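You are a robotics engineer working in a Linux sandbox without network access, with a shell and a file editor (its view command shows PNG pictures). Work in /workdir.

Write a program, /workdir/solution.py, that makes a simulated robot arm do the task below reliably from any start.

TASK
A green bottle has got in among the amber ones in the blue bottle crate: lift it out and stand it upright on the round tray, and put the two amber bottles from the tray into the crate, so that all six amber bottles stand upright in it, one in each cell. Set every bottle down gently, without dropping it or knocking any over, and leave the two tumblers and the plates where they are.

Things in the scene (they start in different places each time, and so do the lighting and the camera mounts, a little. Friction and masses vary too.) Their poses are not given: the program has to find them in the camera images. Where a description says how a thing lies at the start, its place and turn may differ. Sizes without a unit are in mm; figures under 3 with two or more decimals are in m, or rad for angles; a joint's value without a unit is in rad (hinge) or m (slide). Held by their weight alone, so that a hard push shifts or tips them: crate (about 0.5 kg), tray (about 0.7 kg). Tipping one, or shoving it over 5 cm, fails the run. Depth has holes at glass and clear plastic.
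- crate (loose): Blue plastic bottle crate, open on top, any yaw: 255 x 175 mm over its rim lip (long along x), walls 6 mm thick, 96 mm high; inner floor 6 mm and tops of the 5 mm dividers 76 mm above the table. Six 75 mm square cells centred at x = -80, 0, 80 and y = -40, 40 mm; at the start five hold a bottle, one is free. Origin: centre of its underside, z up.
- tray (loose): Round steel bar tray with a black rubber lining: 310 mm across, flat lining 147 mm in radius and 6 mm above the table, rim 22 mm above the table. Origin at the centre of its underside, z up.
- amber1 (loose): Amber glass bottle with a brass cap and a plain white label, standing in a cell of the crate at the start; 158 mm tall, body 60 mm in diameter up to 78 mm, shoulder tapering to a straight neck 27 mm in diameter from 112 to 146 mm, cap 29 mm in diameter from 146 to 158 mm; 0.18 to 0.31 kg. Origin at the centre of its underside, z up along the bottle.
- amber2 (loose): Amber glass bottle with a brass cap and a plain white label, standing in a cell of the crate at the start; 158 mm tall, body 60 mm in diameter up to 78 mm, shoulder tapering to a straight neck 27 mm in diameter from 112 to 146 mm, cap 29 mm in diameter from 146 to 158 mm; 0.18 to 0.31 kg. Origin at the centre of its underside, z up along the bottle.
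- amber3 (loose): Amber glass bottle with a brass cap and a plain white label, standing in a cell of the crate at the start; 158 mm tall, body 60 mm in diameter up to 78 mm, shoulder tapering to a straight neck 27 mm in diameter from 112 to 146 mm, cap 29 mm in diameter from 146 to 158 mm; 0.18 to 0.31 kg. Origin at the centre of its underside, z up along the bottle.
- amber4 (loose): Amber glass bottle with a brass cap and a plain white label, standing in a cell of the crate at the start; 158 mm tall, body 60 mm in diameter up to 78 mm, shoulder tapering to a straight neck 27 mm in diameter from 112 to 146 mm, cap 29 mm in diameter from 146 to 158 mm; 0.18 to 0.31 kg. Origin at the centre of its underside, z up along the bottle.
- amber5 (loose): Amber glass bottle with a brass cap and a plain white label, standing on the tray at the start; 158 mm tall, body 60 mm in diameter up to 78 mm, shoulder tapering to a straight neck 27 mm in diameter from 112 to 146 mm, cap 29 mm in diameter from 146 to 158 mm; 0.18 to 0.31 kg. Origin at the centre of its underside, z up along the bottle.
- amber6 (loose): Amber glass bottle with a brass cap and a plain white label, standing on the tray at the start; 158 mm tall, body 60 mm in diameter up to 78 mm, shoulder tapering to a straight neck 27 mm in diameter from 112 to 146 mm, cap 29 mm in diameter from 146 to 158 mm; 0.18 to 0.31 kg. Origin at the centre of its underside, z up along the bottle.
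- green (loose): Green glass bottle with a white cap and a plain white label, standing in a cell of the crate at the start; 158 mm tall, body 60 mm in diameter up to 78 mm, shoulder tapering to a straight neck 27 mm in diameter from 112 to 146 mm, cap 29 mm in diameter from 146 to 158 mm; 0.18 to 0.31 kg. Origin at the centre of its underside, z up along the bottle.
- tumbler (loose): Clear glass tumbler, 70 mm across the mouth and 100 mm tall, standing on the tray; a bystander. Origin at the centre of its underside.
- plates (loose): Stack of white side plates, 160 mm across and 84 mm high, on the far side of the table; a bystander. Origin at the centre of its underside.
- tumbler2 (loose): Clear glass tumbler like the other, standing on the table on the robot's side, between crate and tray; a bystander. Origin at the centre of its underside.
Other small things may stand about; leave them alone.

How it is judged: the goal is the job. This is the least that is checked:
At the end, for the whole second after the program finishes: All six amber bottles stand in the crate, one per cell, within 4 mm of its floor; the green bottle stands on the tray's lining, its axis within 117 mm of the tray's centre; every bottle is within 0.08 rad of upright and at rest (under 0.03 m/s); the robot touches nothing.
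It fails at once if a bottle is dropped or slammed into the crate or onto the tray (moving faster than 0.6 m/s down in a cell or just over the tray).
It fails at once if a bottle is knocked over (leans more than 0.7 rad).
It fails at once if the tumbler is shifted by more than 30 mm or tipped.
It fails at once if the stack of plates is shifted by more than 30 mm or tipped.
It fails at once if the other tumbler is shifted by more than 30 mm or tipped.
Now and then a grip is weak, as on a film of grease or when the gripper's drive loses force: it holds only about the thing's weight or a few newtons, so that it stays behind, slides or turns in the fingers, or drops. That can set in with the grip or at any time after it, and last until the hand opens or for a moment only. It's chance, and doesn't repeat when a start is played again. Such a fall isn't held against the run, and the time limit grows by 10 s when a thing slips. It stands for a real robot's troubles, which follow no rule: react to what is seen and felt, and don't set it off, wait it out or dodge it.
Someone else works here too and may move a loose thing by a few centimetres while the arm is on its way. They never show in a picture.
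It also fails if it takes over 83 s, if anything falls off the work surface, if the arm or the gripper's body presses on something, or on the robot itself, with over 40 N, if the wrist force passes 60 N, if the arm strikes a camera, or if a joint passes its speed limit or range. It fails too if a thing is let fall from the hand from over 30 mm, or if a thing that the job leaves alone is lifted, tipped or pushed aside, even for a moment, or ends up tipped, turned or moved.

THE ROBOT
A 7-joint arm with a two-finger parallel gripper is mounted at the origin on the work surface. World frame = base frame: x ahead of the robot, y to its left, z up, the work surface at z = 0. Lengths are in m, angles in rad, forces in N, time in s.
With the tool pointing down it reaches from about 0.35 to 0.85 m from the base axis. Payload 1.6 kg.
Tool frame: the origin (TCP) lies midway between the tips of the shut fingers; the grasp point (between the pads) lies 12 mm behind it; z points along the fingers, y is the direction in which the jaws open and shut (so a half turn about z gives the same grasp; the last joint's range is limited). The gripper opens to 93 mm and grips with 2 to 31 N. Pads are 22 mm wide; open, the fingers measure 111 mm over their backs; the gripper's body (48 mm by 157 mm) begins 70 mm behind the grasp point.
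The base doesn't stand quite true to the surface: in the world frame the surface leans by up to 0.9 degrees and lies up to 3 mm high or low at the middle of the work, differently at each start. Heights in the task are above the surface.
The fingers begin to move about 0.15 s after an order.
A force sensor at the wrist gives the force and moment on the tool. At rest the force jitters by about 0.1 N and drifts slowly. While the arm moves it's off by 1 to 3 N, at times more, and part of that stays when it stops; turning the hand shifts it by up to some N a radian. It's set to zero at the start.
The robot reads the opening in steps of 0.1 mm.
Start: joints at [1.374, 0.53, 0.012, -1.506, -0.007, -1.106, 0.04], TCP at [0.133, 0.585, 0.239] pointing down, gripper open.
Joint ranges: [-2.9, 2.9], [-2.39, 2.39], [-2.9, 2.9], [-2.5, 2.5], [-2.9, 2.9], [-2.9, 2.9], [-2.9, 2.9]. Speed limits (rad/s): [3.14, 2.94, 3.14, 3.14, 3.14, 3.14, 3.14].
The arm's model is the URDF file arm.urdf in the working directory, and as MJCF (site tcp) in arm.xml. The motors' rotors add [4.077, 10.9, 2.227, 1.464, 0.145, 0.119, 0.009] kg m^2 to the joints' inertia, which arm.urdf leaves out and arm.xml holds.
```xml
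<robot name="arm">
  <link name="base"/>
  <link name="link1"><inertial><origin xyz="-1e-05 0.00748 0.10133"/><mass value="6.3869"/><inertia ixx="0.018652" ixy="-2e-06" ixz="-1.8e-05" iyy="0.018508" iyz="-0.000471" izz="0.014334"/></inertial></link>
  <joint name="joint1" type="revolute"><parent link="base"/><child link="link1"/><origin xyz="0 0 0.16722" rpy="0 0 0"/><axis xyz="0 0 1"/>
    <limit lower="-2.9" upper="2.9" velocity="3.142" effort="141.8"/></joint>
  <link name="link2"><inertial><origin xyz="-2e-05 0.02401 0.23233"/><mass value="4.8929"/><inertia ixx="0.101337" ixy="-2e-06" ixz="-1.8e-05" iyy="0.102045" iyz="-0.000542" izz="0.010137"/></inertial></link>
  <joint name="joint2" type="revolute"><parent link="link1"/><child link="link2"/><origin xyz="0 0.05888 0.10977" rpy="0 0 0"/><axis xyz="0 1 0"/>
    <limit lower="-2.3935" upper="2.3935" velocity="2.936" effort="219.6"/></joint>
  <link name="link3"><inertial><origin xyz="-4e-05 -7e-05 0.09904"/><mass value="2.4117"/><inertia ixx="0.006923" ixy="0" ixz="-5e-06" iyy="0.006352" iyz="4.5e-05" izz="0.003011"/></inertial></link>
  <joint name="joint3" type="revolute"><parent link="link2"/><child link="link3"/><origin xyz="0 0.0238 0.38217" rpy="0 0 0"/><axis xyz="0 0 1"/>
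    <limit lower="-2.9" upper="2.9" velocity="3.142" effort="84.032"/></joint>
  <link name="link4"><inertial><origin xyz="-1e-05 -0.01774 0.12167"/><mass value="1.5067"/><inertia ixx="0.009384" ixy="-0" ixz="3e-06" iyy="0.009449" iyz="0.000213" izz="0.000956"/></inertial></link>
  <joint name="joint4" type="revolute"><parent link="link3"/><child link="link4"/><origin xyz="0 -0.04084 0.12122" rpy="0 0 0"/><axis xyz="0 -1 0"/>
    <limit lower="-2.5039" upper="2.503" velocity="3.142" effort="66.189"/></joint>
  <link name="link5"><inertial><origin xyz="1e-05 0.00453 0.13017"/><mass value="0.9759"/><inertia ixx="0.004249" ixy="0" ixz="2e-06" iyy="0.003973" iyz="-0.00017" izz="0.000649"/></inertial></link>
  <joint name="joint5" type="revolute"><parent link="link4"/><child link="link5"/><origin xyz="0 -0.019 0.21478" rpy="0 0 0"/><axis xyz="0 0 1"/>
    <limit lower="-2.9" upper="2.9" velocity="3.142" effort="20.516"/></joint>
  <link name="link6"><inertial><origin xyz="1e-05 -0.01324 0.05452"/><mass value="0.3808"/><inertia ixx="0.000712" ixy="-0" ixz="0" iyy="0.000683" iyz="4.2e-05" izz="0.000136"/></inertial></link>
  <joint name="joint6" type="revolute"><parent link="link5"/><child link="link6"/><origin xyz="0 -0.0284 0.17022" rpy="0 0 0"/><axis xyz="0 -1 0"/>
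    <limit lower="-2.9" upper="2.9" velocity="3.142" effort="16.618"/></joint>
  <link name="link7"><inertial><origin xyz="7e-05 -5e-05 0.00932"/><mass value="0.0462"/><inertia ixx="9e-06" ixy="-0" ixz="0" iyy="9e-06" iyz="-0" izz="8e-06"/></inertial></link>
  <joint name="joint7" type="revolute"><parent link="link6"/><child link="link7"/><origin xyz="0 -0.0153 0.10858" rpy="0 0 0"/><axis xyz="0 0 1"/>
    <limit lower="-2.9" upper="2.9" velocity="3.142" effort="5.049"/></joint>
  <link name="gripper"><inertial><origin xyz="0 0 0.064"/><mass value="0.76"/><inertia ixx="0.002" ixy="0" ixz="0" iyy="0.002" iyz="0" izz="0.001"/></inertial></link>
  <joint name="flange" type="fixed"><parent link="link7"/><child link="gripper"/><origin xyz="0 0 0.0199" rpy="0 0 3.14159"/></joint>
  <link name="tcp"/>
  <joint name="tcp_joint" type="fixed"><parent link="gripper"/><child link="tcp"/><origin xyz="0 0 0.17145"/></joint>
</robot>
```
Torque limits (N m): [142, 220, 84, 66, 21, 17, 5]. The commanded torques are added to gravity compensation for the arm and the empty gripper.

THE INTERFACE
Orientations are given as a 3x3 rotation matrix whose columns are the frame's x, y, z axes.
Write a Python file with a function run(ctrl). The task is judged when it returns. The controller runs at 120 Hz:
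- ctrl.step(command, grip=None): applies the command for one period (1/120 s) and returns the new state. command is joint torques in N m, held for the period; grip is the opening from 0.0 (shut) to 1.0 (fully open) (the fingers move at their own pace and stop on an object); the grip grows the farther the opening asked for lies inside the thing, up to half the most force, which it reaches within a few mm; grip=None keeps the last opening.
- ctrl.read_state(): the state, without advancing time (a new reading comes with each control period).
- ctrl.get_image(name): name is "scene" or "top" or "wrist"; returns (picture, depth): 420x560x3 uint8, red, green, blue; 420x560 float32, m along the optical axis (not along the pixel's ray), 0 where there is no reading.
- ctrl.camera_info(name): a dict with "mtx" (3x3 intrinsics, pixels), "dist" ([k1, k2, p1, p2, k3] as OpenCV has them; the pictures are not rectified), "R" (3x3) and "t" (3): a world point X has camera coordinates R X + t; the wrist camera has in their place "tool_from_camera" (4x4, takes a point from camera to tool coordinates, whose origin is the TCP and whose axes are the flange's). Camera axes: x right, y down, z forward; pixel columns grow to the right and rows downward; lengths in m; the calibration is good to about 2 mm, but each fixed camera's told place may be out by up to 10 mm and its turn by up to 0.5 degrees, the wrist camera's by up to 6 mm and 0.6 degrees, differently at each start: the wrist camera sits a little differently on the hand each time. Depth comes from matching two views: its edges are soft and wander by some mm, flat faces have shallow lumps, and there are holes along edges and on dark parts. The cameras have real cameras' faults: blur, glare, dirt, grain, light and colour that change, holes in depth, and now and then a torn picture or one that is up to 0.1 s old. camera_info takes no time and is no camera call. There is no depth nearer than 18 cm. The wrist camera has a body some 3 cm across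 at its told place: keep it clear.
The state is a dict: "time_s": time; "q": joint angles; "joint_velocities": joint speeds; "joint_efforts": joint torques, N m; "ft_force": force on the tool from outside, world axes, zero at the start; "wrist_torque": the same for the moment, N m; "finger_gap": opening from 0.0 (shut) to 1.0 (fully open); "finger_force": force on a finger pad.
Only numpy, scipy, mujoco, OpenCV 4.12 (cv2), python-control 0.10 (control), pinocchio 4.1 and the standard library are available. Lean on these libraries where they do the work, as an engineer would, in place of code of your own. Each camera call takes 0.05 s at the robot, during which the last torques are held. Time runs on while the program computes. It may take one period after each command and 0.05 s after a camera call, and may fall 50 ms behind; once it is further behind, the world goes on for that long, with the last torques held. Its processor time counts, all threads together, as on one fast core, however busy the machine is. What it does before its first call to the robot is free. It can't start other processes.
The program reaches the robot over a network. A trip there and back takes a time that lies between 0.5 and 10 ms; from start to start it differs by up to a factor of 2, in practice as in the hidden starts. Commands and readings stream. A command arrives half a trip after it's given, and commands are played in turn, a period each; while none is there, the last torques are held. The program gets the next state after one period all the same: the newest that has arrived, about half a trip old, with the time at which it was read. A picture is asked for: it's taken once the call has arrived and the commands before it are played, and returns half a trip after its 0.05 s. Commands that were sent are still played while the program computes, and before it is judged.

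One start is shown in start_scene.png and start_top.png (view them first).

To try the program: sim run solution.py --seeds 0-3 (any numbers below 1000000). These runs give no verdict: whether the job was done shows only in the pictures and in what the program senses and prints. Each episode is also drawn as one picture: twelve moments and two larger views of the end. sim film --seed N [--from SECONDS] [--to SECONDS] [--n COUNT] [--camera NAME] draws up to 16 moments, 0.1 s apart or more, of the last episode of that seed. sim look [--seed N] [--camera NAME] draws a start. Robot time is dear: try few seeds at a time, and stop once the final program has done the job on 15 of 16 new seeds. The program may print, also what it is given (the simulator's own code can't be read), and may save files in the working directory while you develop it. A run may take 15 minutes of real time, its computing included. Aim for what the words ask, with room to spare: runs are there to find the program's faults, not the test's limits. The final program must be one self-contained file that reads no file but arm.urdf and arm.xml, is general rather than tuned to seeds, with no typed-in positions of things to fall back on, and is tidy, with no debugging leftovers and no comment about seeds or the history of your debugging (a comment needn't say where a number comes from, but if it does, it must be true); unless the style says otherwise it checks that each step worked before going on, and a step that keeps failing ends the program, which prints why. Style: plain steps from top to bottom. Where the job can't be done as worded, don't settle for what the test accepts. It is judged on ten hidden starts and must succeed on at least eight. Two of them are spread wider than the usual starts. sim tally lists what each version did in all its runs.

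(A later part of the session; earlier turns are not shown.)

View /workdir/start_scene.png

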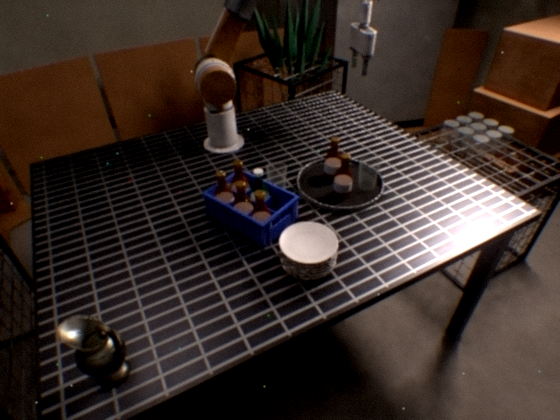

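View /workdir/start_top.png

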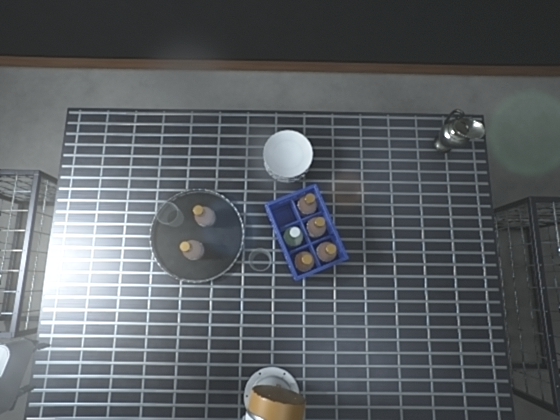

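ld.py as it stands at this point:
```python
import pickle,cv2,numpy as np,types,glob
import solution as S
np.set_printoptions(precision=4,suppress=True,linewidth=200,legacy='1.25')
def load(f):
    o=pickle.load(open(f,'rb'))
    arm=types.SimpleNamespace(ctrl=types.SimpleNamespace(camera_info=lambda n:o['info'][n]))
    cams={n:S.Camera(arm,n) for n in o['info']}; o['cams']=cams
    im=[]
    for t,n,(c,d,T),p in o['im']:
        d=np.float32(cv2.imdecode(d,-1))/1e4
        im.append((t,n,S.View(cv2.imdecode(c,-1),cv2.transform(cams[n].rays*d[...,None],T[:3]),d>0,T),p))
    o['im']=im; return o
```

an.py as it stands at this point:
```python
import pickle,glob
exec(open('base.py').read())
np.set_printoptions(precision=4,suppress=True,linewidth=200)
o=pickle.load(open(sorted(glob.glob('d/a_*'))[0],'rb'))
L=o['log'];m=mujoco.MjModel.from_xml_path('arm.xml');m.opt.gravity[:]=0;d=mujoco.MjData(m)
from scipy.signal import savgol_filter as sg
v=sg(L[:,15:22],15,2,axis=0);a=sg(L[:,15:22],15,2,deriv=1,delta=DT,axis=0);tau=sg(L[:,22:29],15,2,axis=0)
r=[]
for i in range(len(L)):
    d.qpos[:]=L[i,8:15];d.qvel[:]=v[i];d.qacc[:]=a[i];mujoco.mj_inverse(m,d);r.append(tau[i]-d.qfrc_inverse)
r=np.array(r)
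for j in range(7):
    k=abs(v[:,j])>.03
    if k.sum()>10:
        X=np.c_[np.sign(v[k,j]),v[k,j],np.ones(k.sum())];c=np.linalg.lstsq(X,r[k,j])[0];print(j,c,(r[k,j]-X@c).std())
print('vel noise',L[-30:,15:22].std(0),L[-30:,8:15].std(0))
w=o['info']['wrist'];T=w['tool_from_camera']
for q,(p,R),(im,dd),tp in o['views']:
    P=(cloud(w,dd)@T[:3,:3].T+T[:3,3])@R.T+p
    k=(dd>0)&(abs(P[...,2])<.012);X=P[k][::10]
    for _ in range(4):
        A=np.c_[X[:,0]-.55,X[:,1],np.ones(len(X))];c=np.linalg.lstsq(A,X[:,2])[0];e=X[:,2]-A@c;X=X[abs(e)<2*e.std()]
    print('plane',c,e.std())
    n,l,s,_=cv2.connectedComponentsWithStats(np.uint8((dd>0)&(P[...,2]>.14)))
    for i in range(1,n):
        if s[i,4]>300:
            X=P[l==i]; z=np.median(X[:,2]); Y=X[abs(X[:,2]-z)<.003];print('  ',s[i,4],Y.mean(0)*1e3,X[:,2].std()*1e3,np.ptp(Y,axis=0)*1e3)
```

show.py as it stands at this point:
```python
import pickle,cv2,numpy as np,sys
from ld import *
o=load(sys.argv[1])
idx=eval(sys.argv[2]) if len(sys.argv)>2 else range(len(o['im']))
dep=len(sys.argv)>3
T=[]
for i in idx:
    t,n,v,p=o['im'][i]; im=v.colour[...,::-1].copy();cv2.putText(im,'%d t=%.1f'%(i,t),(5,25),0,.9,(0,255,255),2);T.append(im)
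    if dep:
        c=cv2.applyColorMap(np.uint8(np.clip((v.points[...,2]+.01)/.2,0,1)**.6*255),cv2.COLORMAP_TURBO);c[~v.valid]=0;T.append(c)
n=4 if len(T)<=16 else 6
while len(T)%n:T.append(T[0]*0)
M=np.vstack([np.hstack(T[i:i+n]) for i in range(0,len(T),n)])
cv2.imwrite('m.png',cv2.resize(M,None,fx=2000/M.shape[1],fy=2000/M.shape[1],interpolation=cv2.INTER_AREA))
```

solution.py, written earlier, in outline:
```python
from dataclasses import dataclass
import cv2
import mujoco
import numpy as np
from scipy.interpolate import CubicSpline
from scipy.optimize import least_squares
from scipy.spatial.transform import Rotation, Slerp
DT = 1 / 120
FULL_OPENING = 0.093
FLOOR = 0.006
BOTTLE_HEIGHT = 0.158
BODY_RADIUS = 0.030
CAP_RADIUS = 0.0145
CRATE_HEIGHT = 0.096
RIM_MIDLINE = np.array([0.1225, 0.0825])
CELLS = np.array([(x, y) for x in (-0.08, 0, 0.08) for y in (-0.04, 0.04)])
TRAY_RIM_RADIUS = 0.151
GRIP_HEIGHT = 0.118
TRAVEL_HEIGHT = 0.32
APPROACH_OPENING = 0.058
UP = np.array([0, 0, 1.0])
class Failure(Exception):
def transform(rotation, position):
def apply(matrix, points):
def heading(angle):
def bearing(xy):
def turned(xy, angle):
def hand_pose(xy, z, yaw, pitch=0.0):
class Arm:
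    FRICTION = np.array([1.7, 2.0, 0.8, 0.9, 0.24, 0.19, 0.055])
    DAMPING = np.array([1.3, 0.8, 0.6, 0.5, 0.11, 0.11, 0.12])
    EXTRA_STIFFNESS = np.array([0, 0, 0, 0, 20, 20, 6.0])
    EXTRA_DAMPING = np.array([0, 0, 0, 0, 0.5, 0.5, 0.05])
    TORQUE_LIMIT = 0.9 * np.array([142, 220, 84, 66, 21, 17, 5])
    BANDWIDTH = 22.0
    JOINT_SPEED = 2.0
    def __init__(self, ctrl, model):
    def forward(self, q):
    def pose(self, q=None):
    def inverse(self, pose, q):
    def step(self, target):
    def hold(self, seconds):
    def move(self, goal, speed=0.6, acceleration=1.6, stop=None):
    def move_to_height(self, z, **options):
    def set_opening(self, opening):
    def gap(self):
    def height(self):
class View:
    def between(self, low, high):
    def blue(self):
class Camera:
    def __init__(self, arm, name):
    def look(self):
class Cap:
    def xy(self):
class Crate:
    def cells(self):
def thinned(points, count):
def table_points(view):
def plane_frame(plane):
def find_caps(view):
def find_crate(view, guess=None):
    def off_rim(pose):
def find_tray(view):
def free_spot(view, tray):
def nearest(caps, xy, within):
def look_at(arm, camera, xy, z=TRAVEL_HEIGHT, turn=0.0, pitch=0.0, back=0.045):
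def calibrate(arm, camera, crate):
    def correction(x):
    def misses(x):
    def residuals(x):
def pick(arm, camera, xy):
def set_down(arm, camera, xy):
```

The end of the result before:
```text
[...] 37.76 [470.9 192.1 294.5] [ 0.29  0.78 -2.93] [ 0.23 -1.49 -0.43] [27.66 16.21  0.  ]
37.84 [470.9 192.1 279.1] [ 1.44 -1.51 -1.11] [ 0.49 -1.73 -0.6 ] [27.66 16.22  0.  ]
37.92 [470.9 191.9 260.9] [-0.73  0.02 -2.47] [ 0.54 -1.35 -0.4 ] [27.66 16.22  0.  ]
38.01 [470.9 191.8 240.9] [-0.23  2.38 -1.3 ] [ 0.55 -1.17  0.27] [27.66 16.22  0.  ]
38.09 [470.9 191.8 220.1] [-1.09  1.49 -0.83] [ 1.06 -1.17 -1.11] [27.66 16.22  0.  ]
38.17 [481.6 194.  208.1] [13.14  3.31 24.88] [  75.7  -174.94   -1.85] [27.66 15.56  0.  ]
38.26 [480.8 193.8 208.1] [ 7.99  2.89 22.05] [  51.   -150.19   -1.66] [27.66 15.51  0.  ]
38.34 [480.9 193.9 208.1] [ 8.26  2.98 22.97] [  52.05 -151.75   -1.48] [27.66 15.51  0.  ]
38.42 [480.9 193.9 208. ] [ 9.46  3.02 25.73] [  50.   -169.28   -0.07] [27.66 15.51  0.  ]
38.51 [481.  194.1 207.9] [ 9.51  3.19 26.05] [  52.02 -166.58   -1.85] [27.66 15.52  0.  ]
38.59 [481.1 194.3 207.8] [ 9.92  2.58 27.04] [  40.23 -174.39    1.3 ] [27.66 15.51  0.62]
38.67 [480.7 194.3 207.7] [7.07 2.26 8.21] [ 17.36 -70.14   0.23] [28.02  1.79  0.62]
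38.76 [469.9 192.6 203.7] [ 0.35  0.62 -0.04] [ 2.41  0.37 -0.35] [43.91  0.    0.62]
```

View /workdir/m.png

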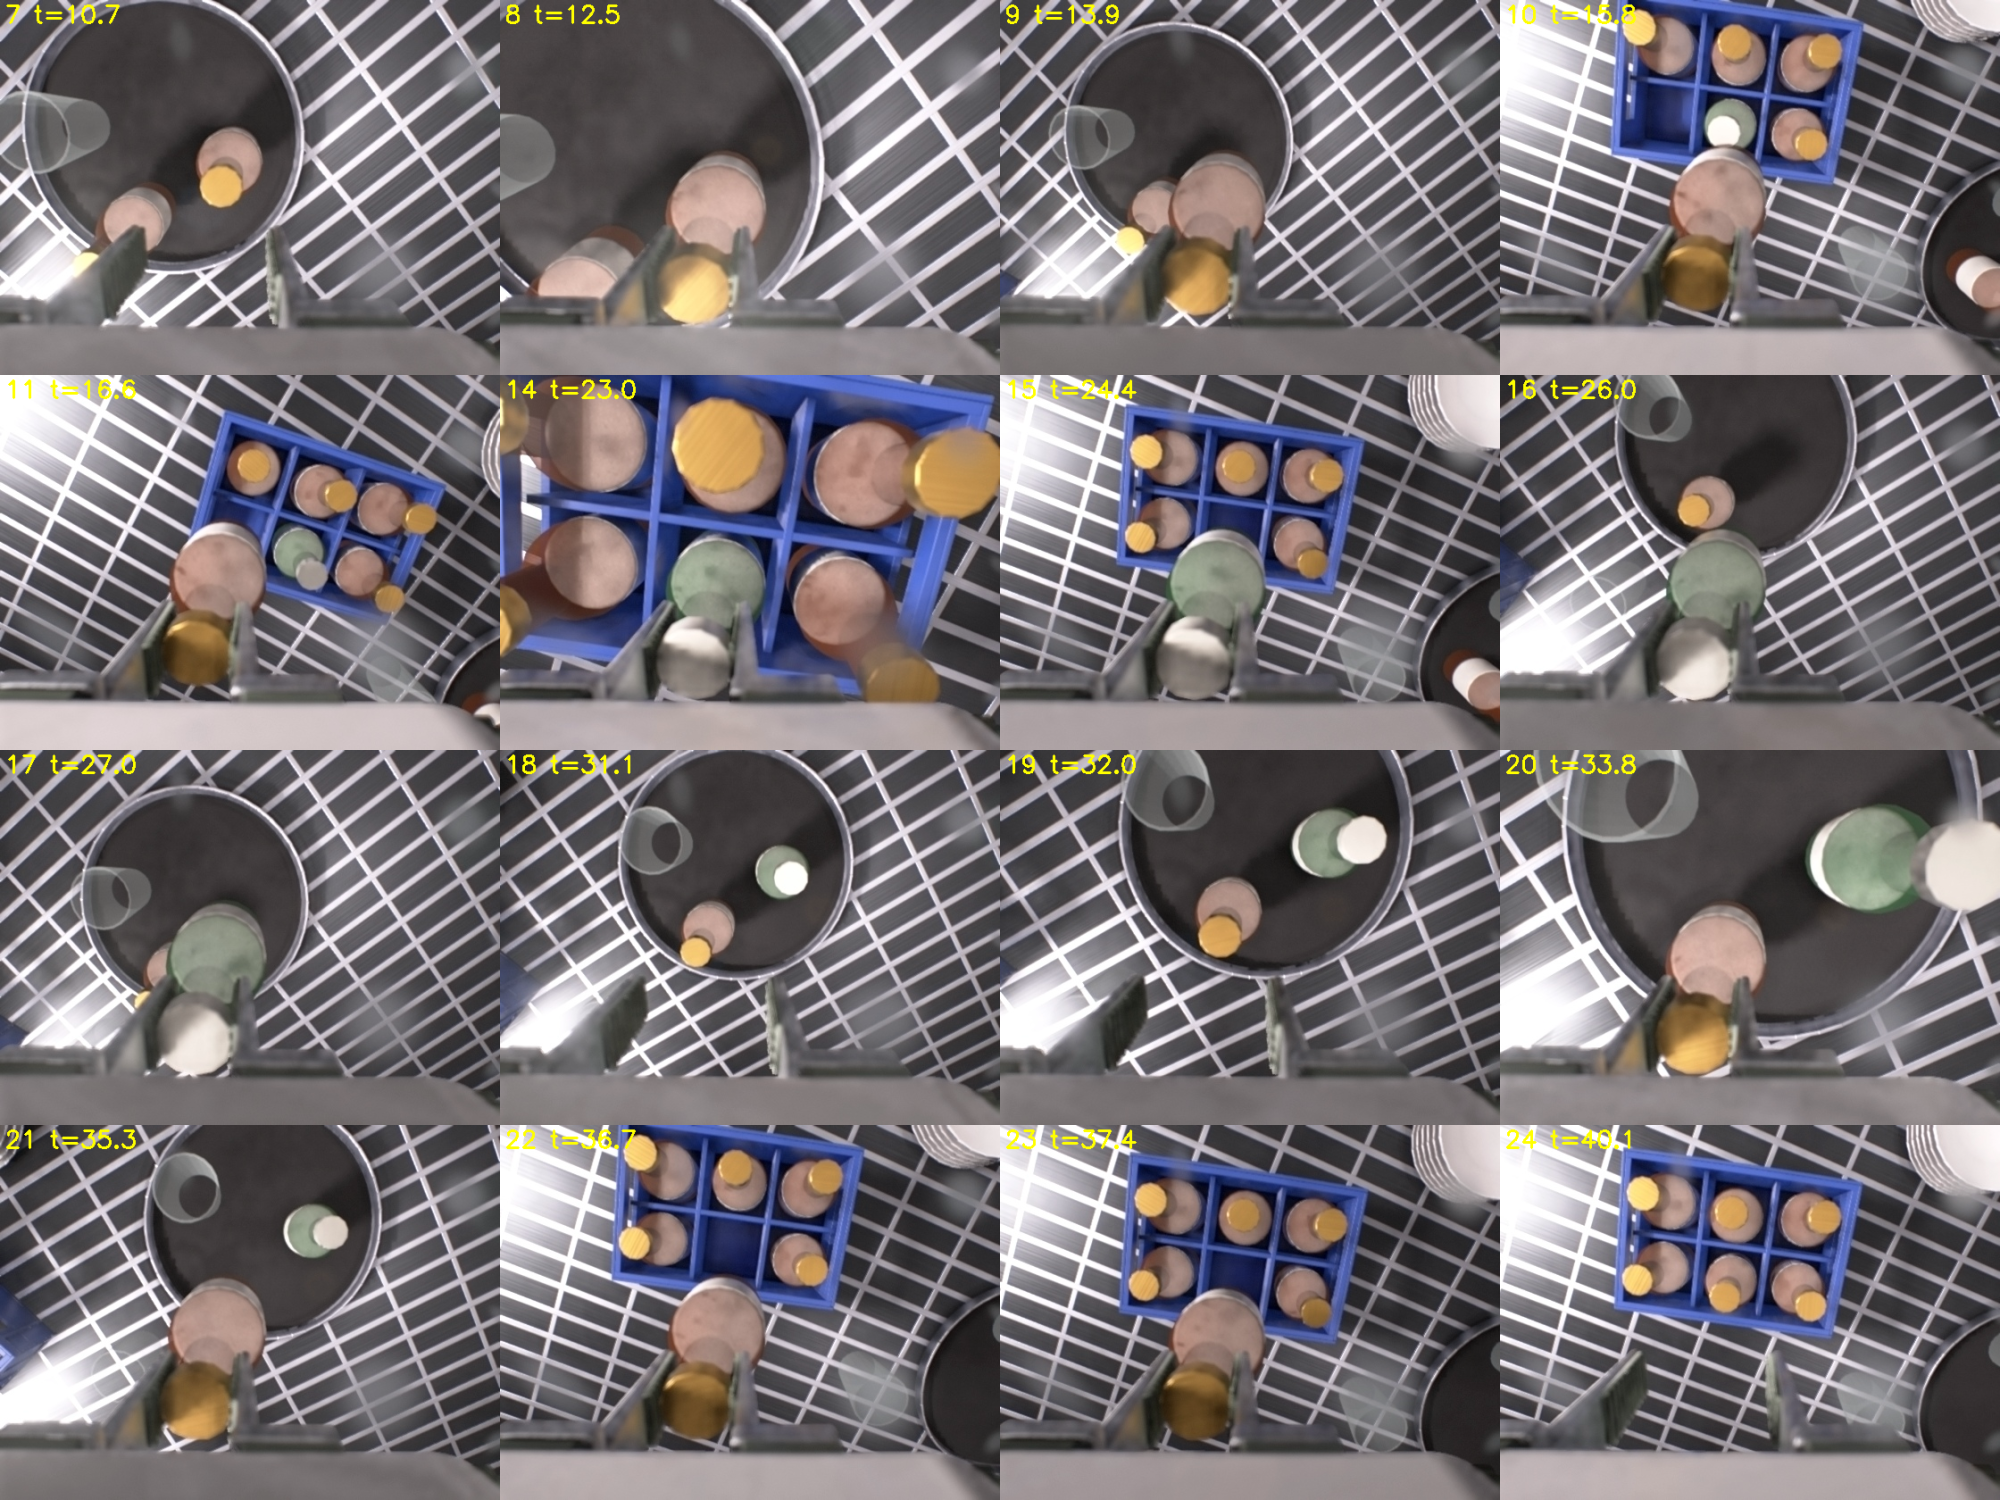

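```bash
cd /workdir; cat > an.py <<'E'
from ld import *
T=[]
for f,idx in (('d/r_2004793.pkl',[8,9,11,15,17,21,22,23]),('d/r_2001561.pkl',[9,11,15,17]),('d/r_1999750.pkl',[9,15,21,23]),('d/r_1999590.pkl',[9,17])):
  o=load(f)
  for i in idx:
    t,n,v,p=o['im'][i]
    P=S.apply(np.linalg.inv(p),v.points)
    c=cv2.applyColorMap(np.uint8(np.clip((P[...,2]-.02)/.12,0,1)*255),cv2.COLORMAP_TURBO);c[~v.valid]=0
    T.append(cv2.resize(np.hstack([v.colour[150:370,160:320,::-1],c[150:370,160:320]]),None,fx=1.5,fy=1.5,interpolation=0))
    k=v.valid&(P[...,2]<.14)&(np.hypot(P[...,0],P[...,1])<.05)&(P[...,2]>0.03)
    X=P[k]*1e3
    if len(X): 
        c=abs(X[:,1])<20
        print(i,len(X),np.percentile(X[:,2],[2,25,50,75,98]),np.percentile(X[c,0]-np.sqrt(900-X[c,1]**2),[10,50,90]))
while len(T)%4:T.append(T[0]*0)
cv2.imwrite('m2.png',np.vstack([np.hstack(T[i:i+4]) for i in range(0,len(T),4)]))
o=load('d/r_1995562.pkl')
for t,n,v,p in o['im']: print([(c.top,c.whole) for c in S.find_caps(v)])
E
python an.py; python show.py d/r_1995562.pkl "[1,2,3,4]" d
```

View /workdir/m2.png

View /workdir/m.png

```text
8 5951 [ 58.1088 117.443  118.0948 118.6136 119.6088] [-0.131   6.8993 18.184 ]
9 635 [61.4537 66.3365 74.2123 83.0954 92.8304] [-0.2954  0.2021  0.5794]
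11 730 [62.5967 67.1067 75.2639 85.3907 94.3558] [2.717  3.7902 4.4001]
15 685 [55.9753 60.1755 68.26   77.5403 87.6328] [-0.4838  0.0633  0.4172]
17 688 [55.5345 58.9591 66.8486 76.9166 89.1943] [0.1033 0.5164 1.3794]
21 621 [61.1687 65.8266 73.5734 82.273  91.787 ] [-0.2685  0.1924  0.7925]
22 656 [60.8202 65.6953 73.4891 82.7985 94.3058] [0.3018 0.8285 1.2296]
23 407 [62.6348 67.7953 76.6564 85.2755 93.0691] [-7.3594 -6.8384 -6.138 ]
9 645 [55.4635 59.9645 68.6522 77.938  88.3387] [-0.6979 -0.3194  0.3844]
11 572 [58.6818 62.2174 69.8615 79.845  90.5047] [-1.7144 -1.2352 -0.5429]
15 562 [61.7666 66.032  74.0978 84.5422 94.0858] [-0.5393  0.0844  0.8019]
17 716 [60.6385 65.6321 73.4432 82.6444 91.5023] [3.4826 4.4166 5.5148]
9 558 [54.6973 58.7407 67.2277 76.8831 87.1692] [-0.3623  0.1706  0.6455]
15 582 [54.4346 58.6067 66.777  76.3022 85.6623] [-0.7829 -0.2996  0.5187]
21 566 [54.7245 58.8309 66.5613 76.881  86.2895] [-0.6331 -0.1895  0.4488]
23 349 [60.7848 65.7771 74.4119 84.1816 98.6262] [-4.4749 -3.7758 -2.9278]
9 634 [55.3957 60.3809 69.3414 79.4509 87.7421] [-0.8781 -0.4148  0.145 ]
17 603 [55.0138 59.7157 68.8339 79.2457 89.7926] [-0.1865  0.3333  0.7558]
[(array([0.5382, 0.148 , 0.1649]), False), (array([0.536 , 0.2571, 0.163 ]), False), (array([ 0.5314, -0.1301,  0.1663]), False), (array([ 0.5186, -0.2184,  0.1653]), False), (array([0.4797, 0.3151, 0.1635]), False), (array([0.4838, 0.2022, 0.1643]), False), (array([0.4229, 0.2592, 0.1655]), False)]
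[(array([0.5332, 0.2561, 0.1621]), False), (array([0.5353, 0.1489, 0.1612]), False), (array([ 0.5298, -0.1298,  0.1624]), False), (array([ 0.5173, -0.2179,  0.1612]), False), (array([0.4765, 0.3142, 0.1607]), False), (array([0.4827, 0.2019, 0.1631]), False), (array([0.4203, 0.2592, 0.1626]), False)]
[(array([0.4874, 0.313 , 0.1717]), False), (array([0.4298, 0.2612, 0.1726]), True), (array([0.5441, 0.2596, 0.1711]), True), (array([0.4928, 0.2049, 0.1719]), True), (array([0.5437, 0.1527, 0.171 ]), False)]
[(array([0.5402, 0.2565, 0.1709]), True), (array([0.4842, 0.3103, 0.1716]), False)]
[(array([0.539 , 0.1523, 0.1705]), True), (array([0.4868, 0.2045, 0.1716]), True), (array([0.538 , 0.2593, 0.1713]), True), (array([0.4277, 0.257 , 0.1722]), False), (array([0.4802, 0.3181, 0.1724]), True)]
```

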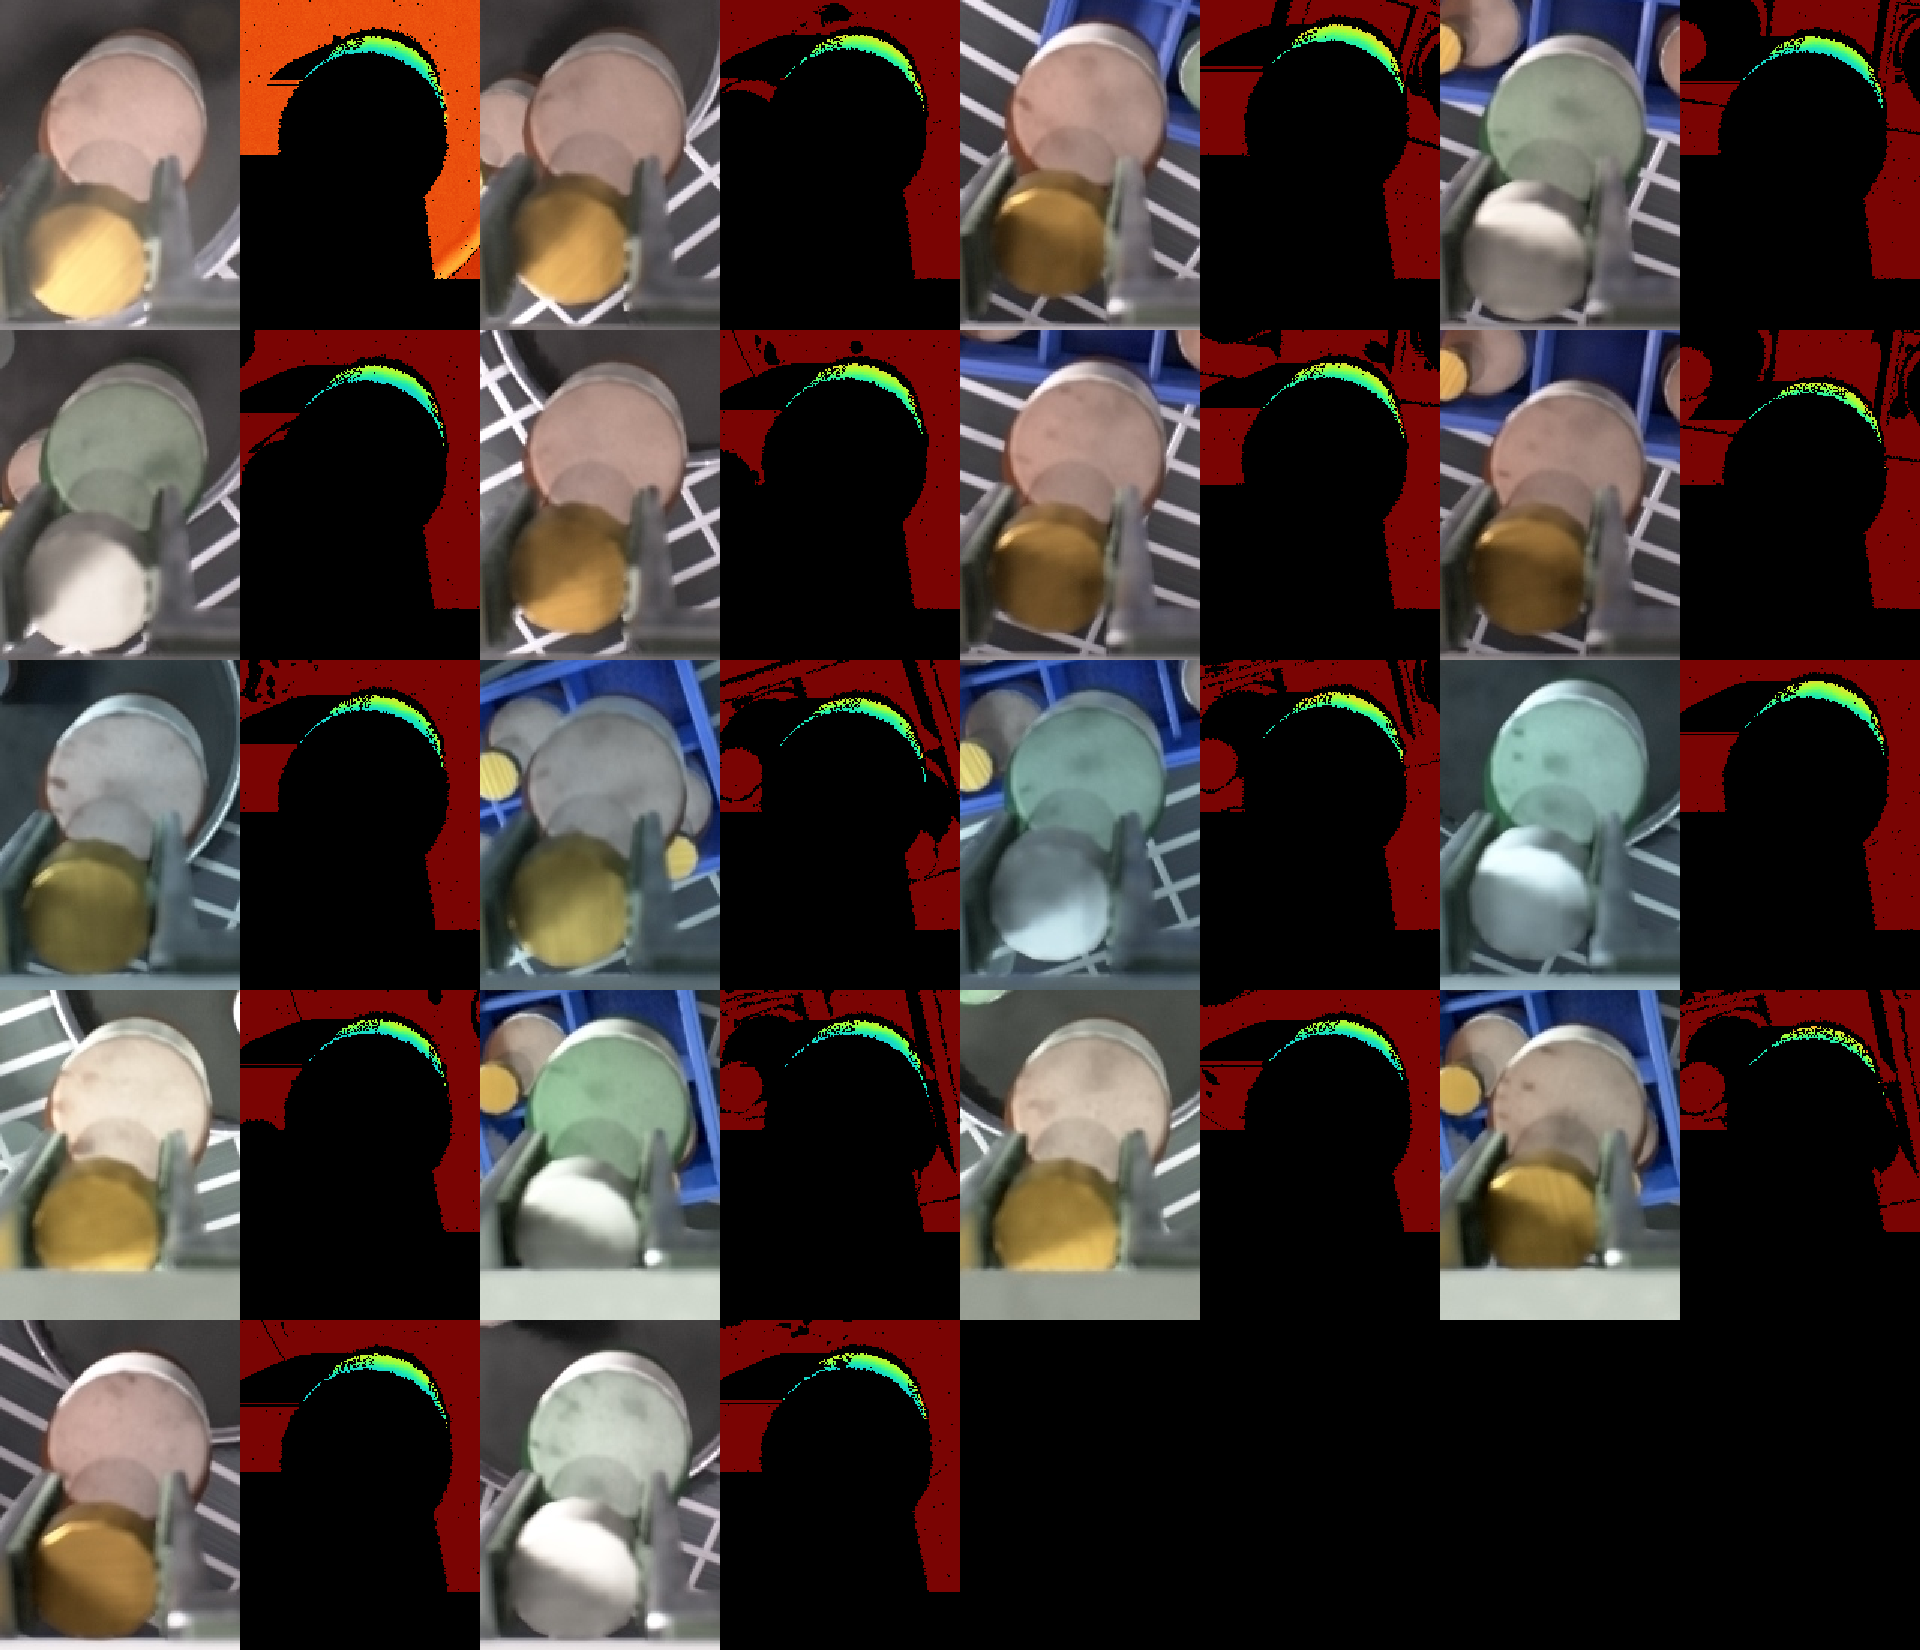

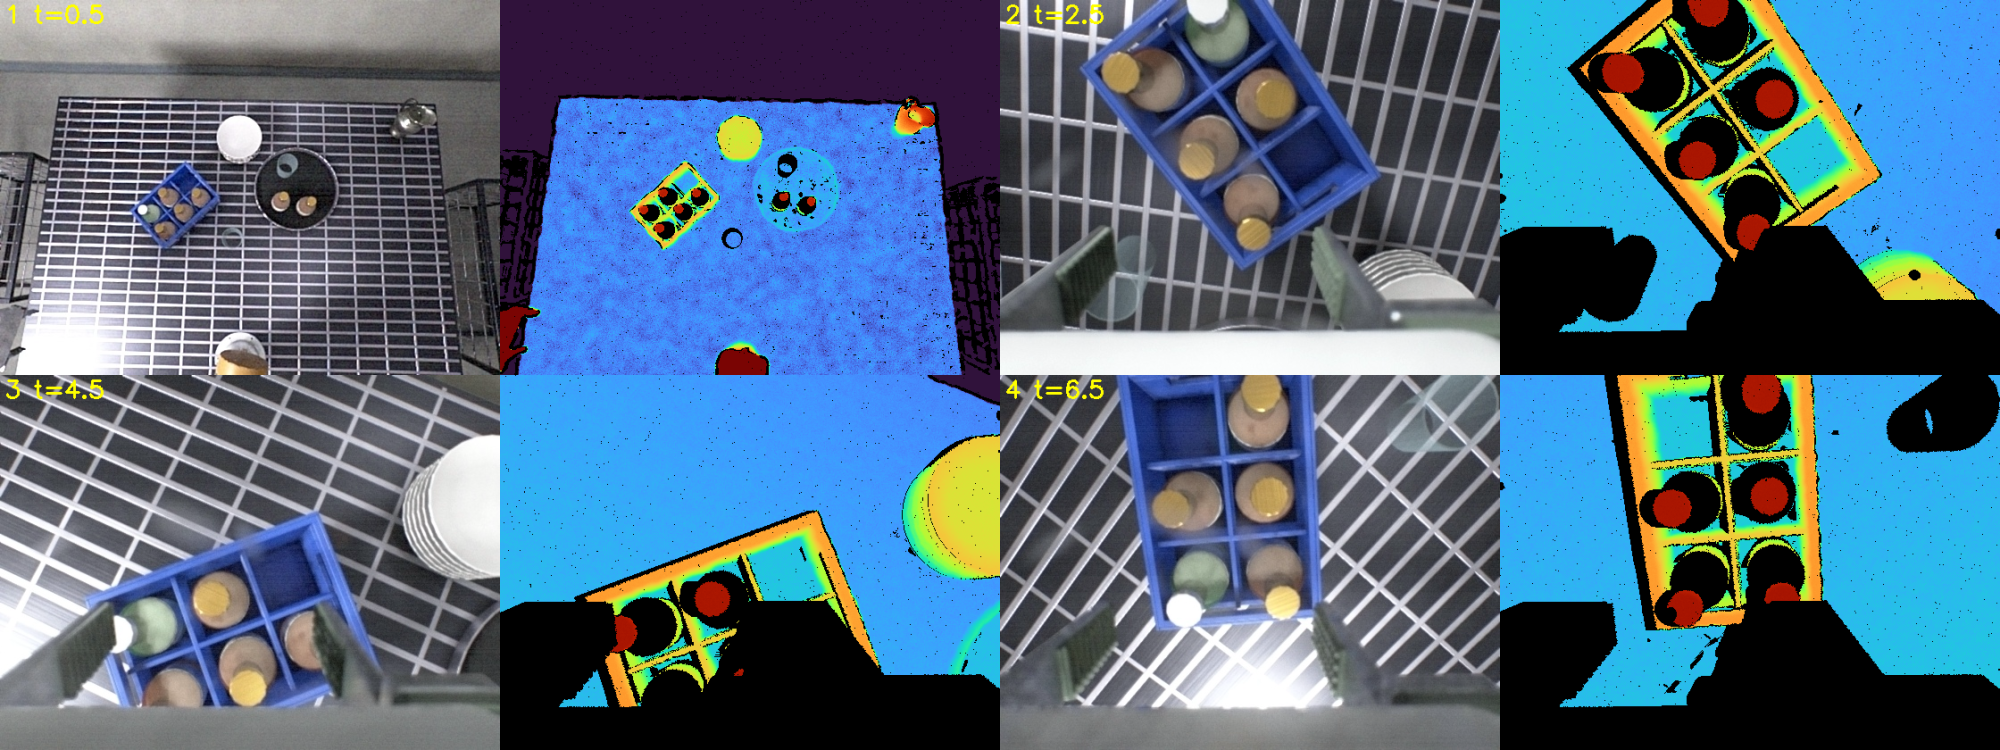

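```bash
cd /workdir; cat > an.py <<'E'
from ld import *
from solution import *
import time
def fit(view,g,band=.003,div=True):
    b=view.blue()
    rim=thinned(view.points[view.between(.096-band,.096+band)&b][:,:2],400)
    d=view.points[view.between(.076-band,.076+band)&b][:,:2]
    loc=np.abs(turned(d-g.xy,-g.yaw)); d=thinned(d[np.all(loc<RIM_MIDLINE-.014,1)],400)
    def r(p):
        a=(np.abs(turned(rim - p[:2], -p[2])) - RIM_MIDLINE).max(axis=1)
        if not div: return a
        l=np.abs(turned(d-p[:2],-p[2])); return np.r_[a,np.minimum(abs(l[:,0]-.04),l[:,1])]
    return least_squares(r,np.r_[g.xy,g.yaw],x_scale=[1,1,10],loss='soft_l1',f_scale=.005).x
T=[]
for f in sorted(glob.glob('d/r_*')):
    o=load(f)
    if len(o['im'])<10: continue
    g=find_crate(o['im'][5][2]);print(f)
    ref=fit(o['im'][5][2],g)
    for i in (5,10,11,12,13,15,22,23,24):
        v=o['im'][i][2]
        try:c=find_crate(v,g)
        except Failure as e: print(i,e);continue
        print(i,*[((x-ref)*1e3).round(1) for x in (np.r_[c.xy,c.yaw],fit(v,c,div=False),fit(v,c))])
    v=o['im'][16][2]
    c=cv2.applyColorMap(np.uint8(np.clip((v.points[...,2]+.01)/.2,0,1)**.6*255),cv2.COLORMAP_TURBO);c[~v.valid]=0;T.append(np.vstack([v.colour[:280,:,::-1],c[:280]])[:,100:480])
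cv2.imwrite('m.png',np.hstack(T))
E
python an.py
```

View /workdir/m.png

```text
d/r_1999529.pkl
5 [-0.6 -0.6  0.8] [-0.2  0.2  0.7] [0.  0.  0.6]
10 [-0.4  0.1  0.8] [-0.2  0.   0.5] [-0.3 -0.3  0.2]
11 [ 0.4 -0.3 -2.3] [ 0.4  0.1 -1.2] [ 0.5 -0.1 -3.8]
12 [-0.4 -0.3 -3.2] [-0.2 -0.5 -0.5] [ 0.  -0.3 -0.3]
13 [-0.7 -0.6  3. ] [-1.  -1.   6.9] [-0.5 -1.2  4.1]
15 [-1.  -0.5  2.8] [-0.9 -0.4  1.2] [-0.1 -0.8  0. ]
22 [-0.6 -0.3  2.9] [-0.2  0.2 -1. ] [-0.2 -0.2 -0.7]
23 [-1.1 -0.8  1.1] [-0.7 -0.4 -0.6] [-0.1 -0.8 -1.6]
24 [-0.1 -0.   4.4] [-0.2 -0.3 -0.5] [ 0.  -0.2 -1.3]
d/r_1999590.pkl
5 [-0.   0.1 -1.5] [ 0.1  0.2 -1.1] [ 0. -0.  0.]
10 [ 0.   0.4 -0.4] [-0.2  0.4 -3.3] [-0.3  0.4 -0.5]
11 [0.2 1.  9.9] [0.  0.4 5.3] [0.3 0.3 3.6]
12 [-0.2  0.2  0.7] [-0.2  0.1 -3.7] [-0.2  0.  -0.6]
13 [-0.6 -0.   6.2] [-0.3  0.3  2.6] [-0.1 -0.2  2.1]
15 [0.1 0.3 2.4] [ 0.2  0.5 -0.5] [ 0.1  0.3 -0.7]
22 [-0.   0.6 -3.2] [ 0.2  0.7 -2.9] [-0.3  0.5  0.7]
23 [-0.1  0.3 -2.7] [0.  0.5 2.9] [-0.1  0.3  2.2]
24 [ 0.1  0.2 -2.7] [ 0.2  0.3 -0.8] [ 0.1  0.2 -0.5]
d/r_1999750.pkl
5 [-0.4 -0.4  0.4] [-0.4 -0.3 -1. ] [0.  0.1 0.2]
10 [ 1.3  0.4 -3.6] [ 1.5  0.8 -7.5] [-0.1  0.  -1.7]
11 [2.4 0.6 0.3] [ 1.4  0.9 -2.8] [ 0.1  0.1 -3.5]
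12 [-0.9 -0.6 -2.3] [-0.5 -0.3 -0.4] [-0.2 -0.1  1.1]
13 [-0.4 -0.7  0.5] [-0.2 -0.5  3.1] [ 0.3 -0.4  3.2]
15 [-0.2 -0.1  3.4] [-0.1  0.5 -3.1] [ 0.2  0.3 -3.1]
22 [ 1.2  0.6 -3.6] [ 1.1  0.5 -5.3] [-0.1 -0.1  0.8]
23 [-0.2  0.  -0.2] [ 0.1  0.2 -1.5] [ 0.3  0.1 -0.8]
24 [-0.7 -0.5 -2.2] [-0.5 -0.2 -4.1] [-0.  -0.  -1.9]
d/r_2001561.pkl
5 [0.1 0.1 0.6] [0.1 0.2 0.5] [-0. -0. -0.]
10 [-0.6  0.6  3.8] [-0.4  0.2  3.4] [-0.4  0.1  0.1]
11 [-0.2 -0.4  0.2] [-0.  -0.1 -0.6] [-0.1 -0.2 -1.9]
12 [-0.1 -0.2 -0.8] [ 0.1 -0.1 -0.6] [ 0.1 -0.  -1. ]
13 [-0.3  0.   3.2] [0.1 1.3 2. ] [0.1 0.5 0. ]
15 [-0.4 -0.   3.5] [-0.1  0.2  2. ] [ 0.  -0.1  1.1]
22 [-0.3  1.1  6.7] [-0.1  0.4  4.8] [-0.3  0.2  1. ]
23 [-0.3  0.1  0.2] [-0.2 -0.   1.6] [-0.1 -0.1  0.2]
24 [-0.  -0.1  1.8] [ 0.2  0.  -1.4] [ 0.2 -0.  -1. ]
d/r_2004793.pkl
5 [0. 0. 0.] [-0. -0.  1.] [-0. -0.  0.]
10 [-1.1 -0.4  2.4] [-0.9 -0.1  0.9] [-0.6 -0.1 -0.8]
11 [-0.1  0.7  2.9] [-0.3  0.6  5.7] [-0.1  0.5  1.8]
12 [ 0.1  0.2 -0.5] [-0.1  0.1 -2.8] [ 0.   0.1 -2.5]
13 [-0.1 -0.5  2.8] [-0.2  0.1  2.1] [-0.1  0.3 -0.3]
15 [-0.3  0.4 -1.3] [-0.3  0.3  2. ] [-0.1  0.4 -0.3]
22 [-1.1  0.   1.2] [-1.   0.3  2.4] [-0.7 -0.  -0.5]
23 [-0.4  0.4  1.5] [-0.3  0.2  0.1] [-0.   0.1 -1.8]
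24 [-0.2  0.2 -4.1] [-0.3  0.5 -2.8] [-0.2  0.2 -2. ]
```

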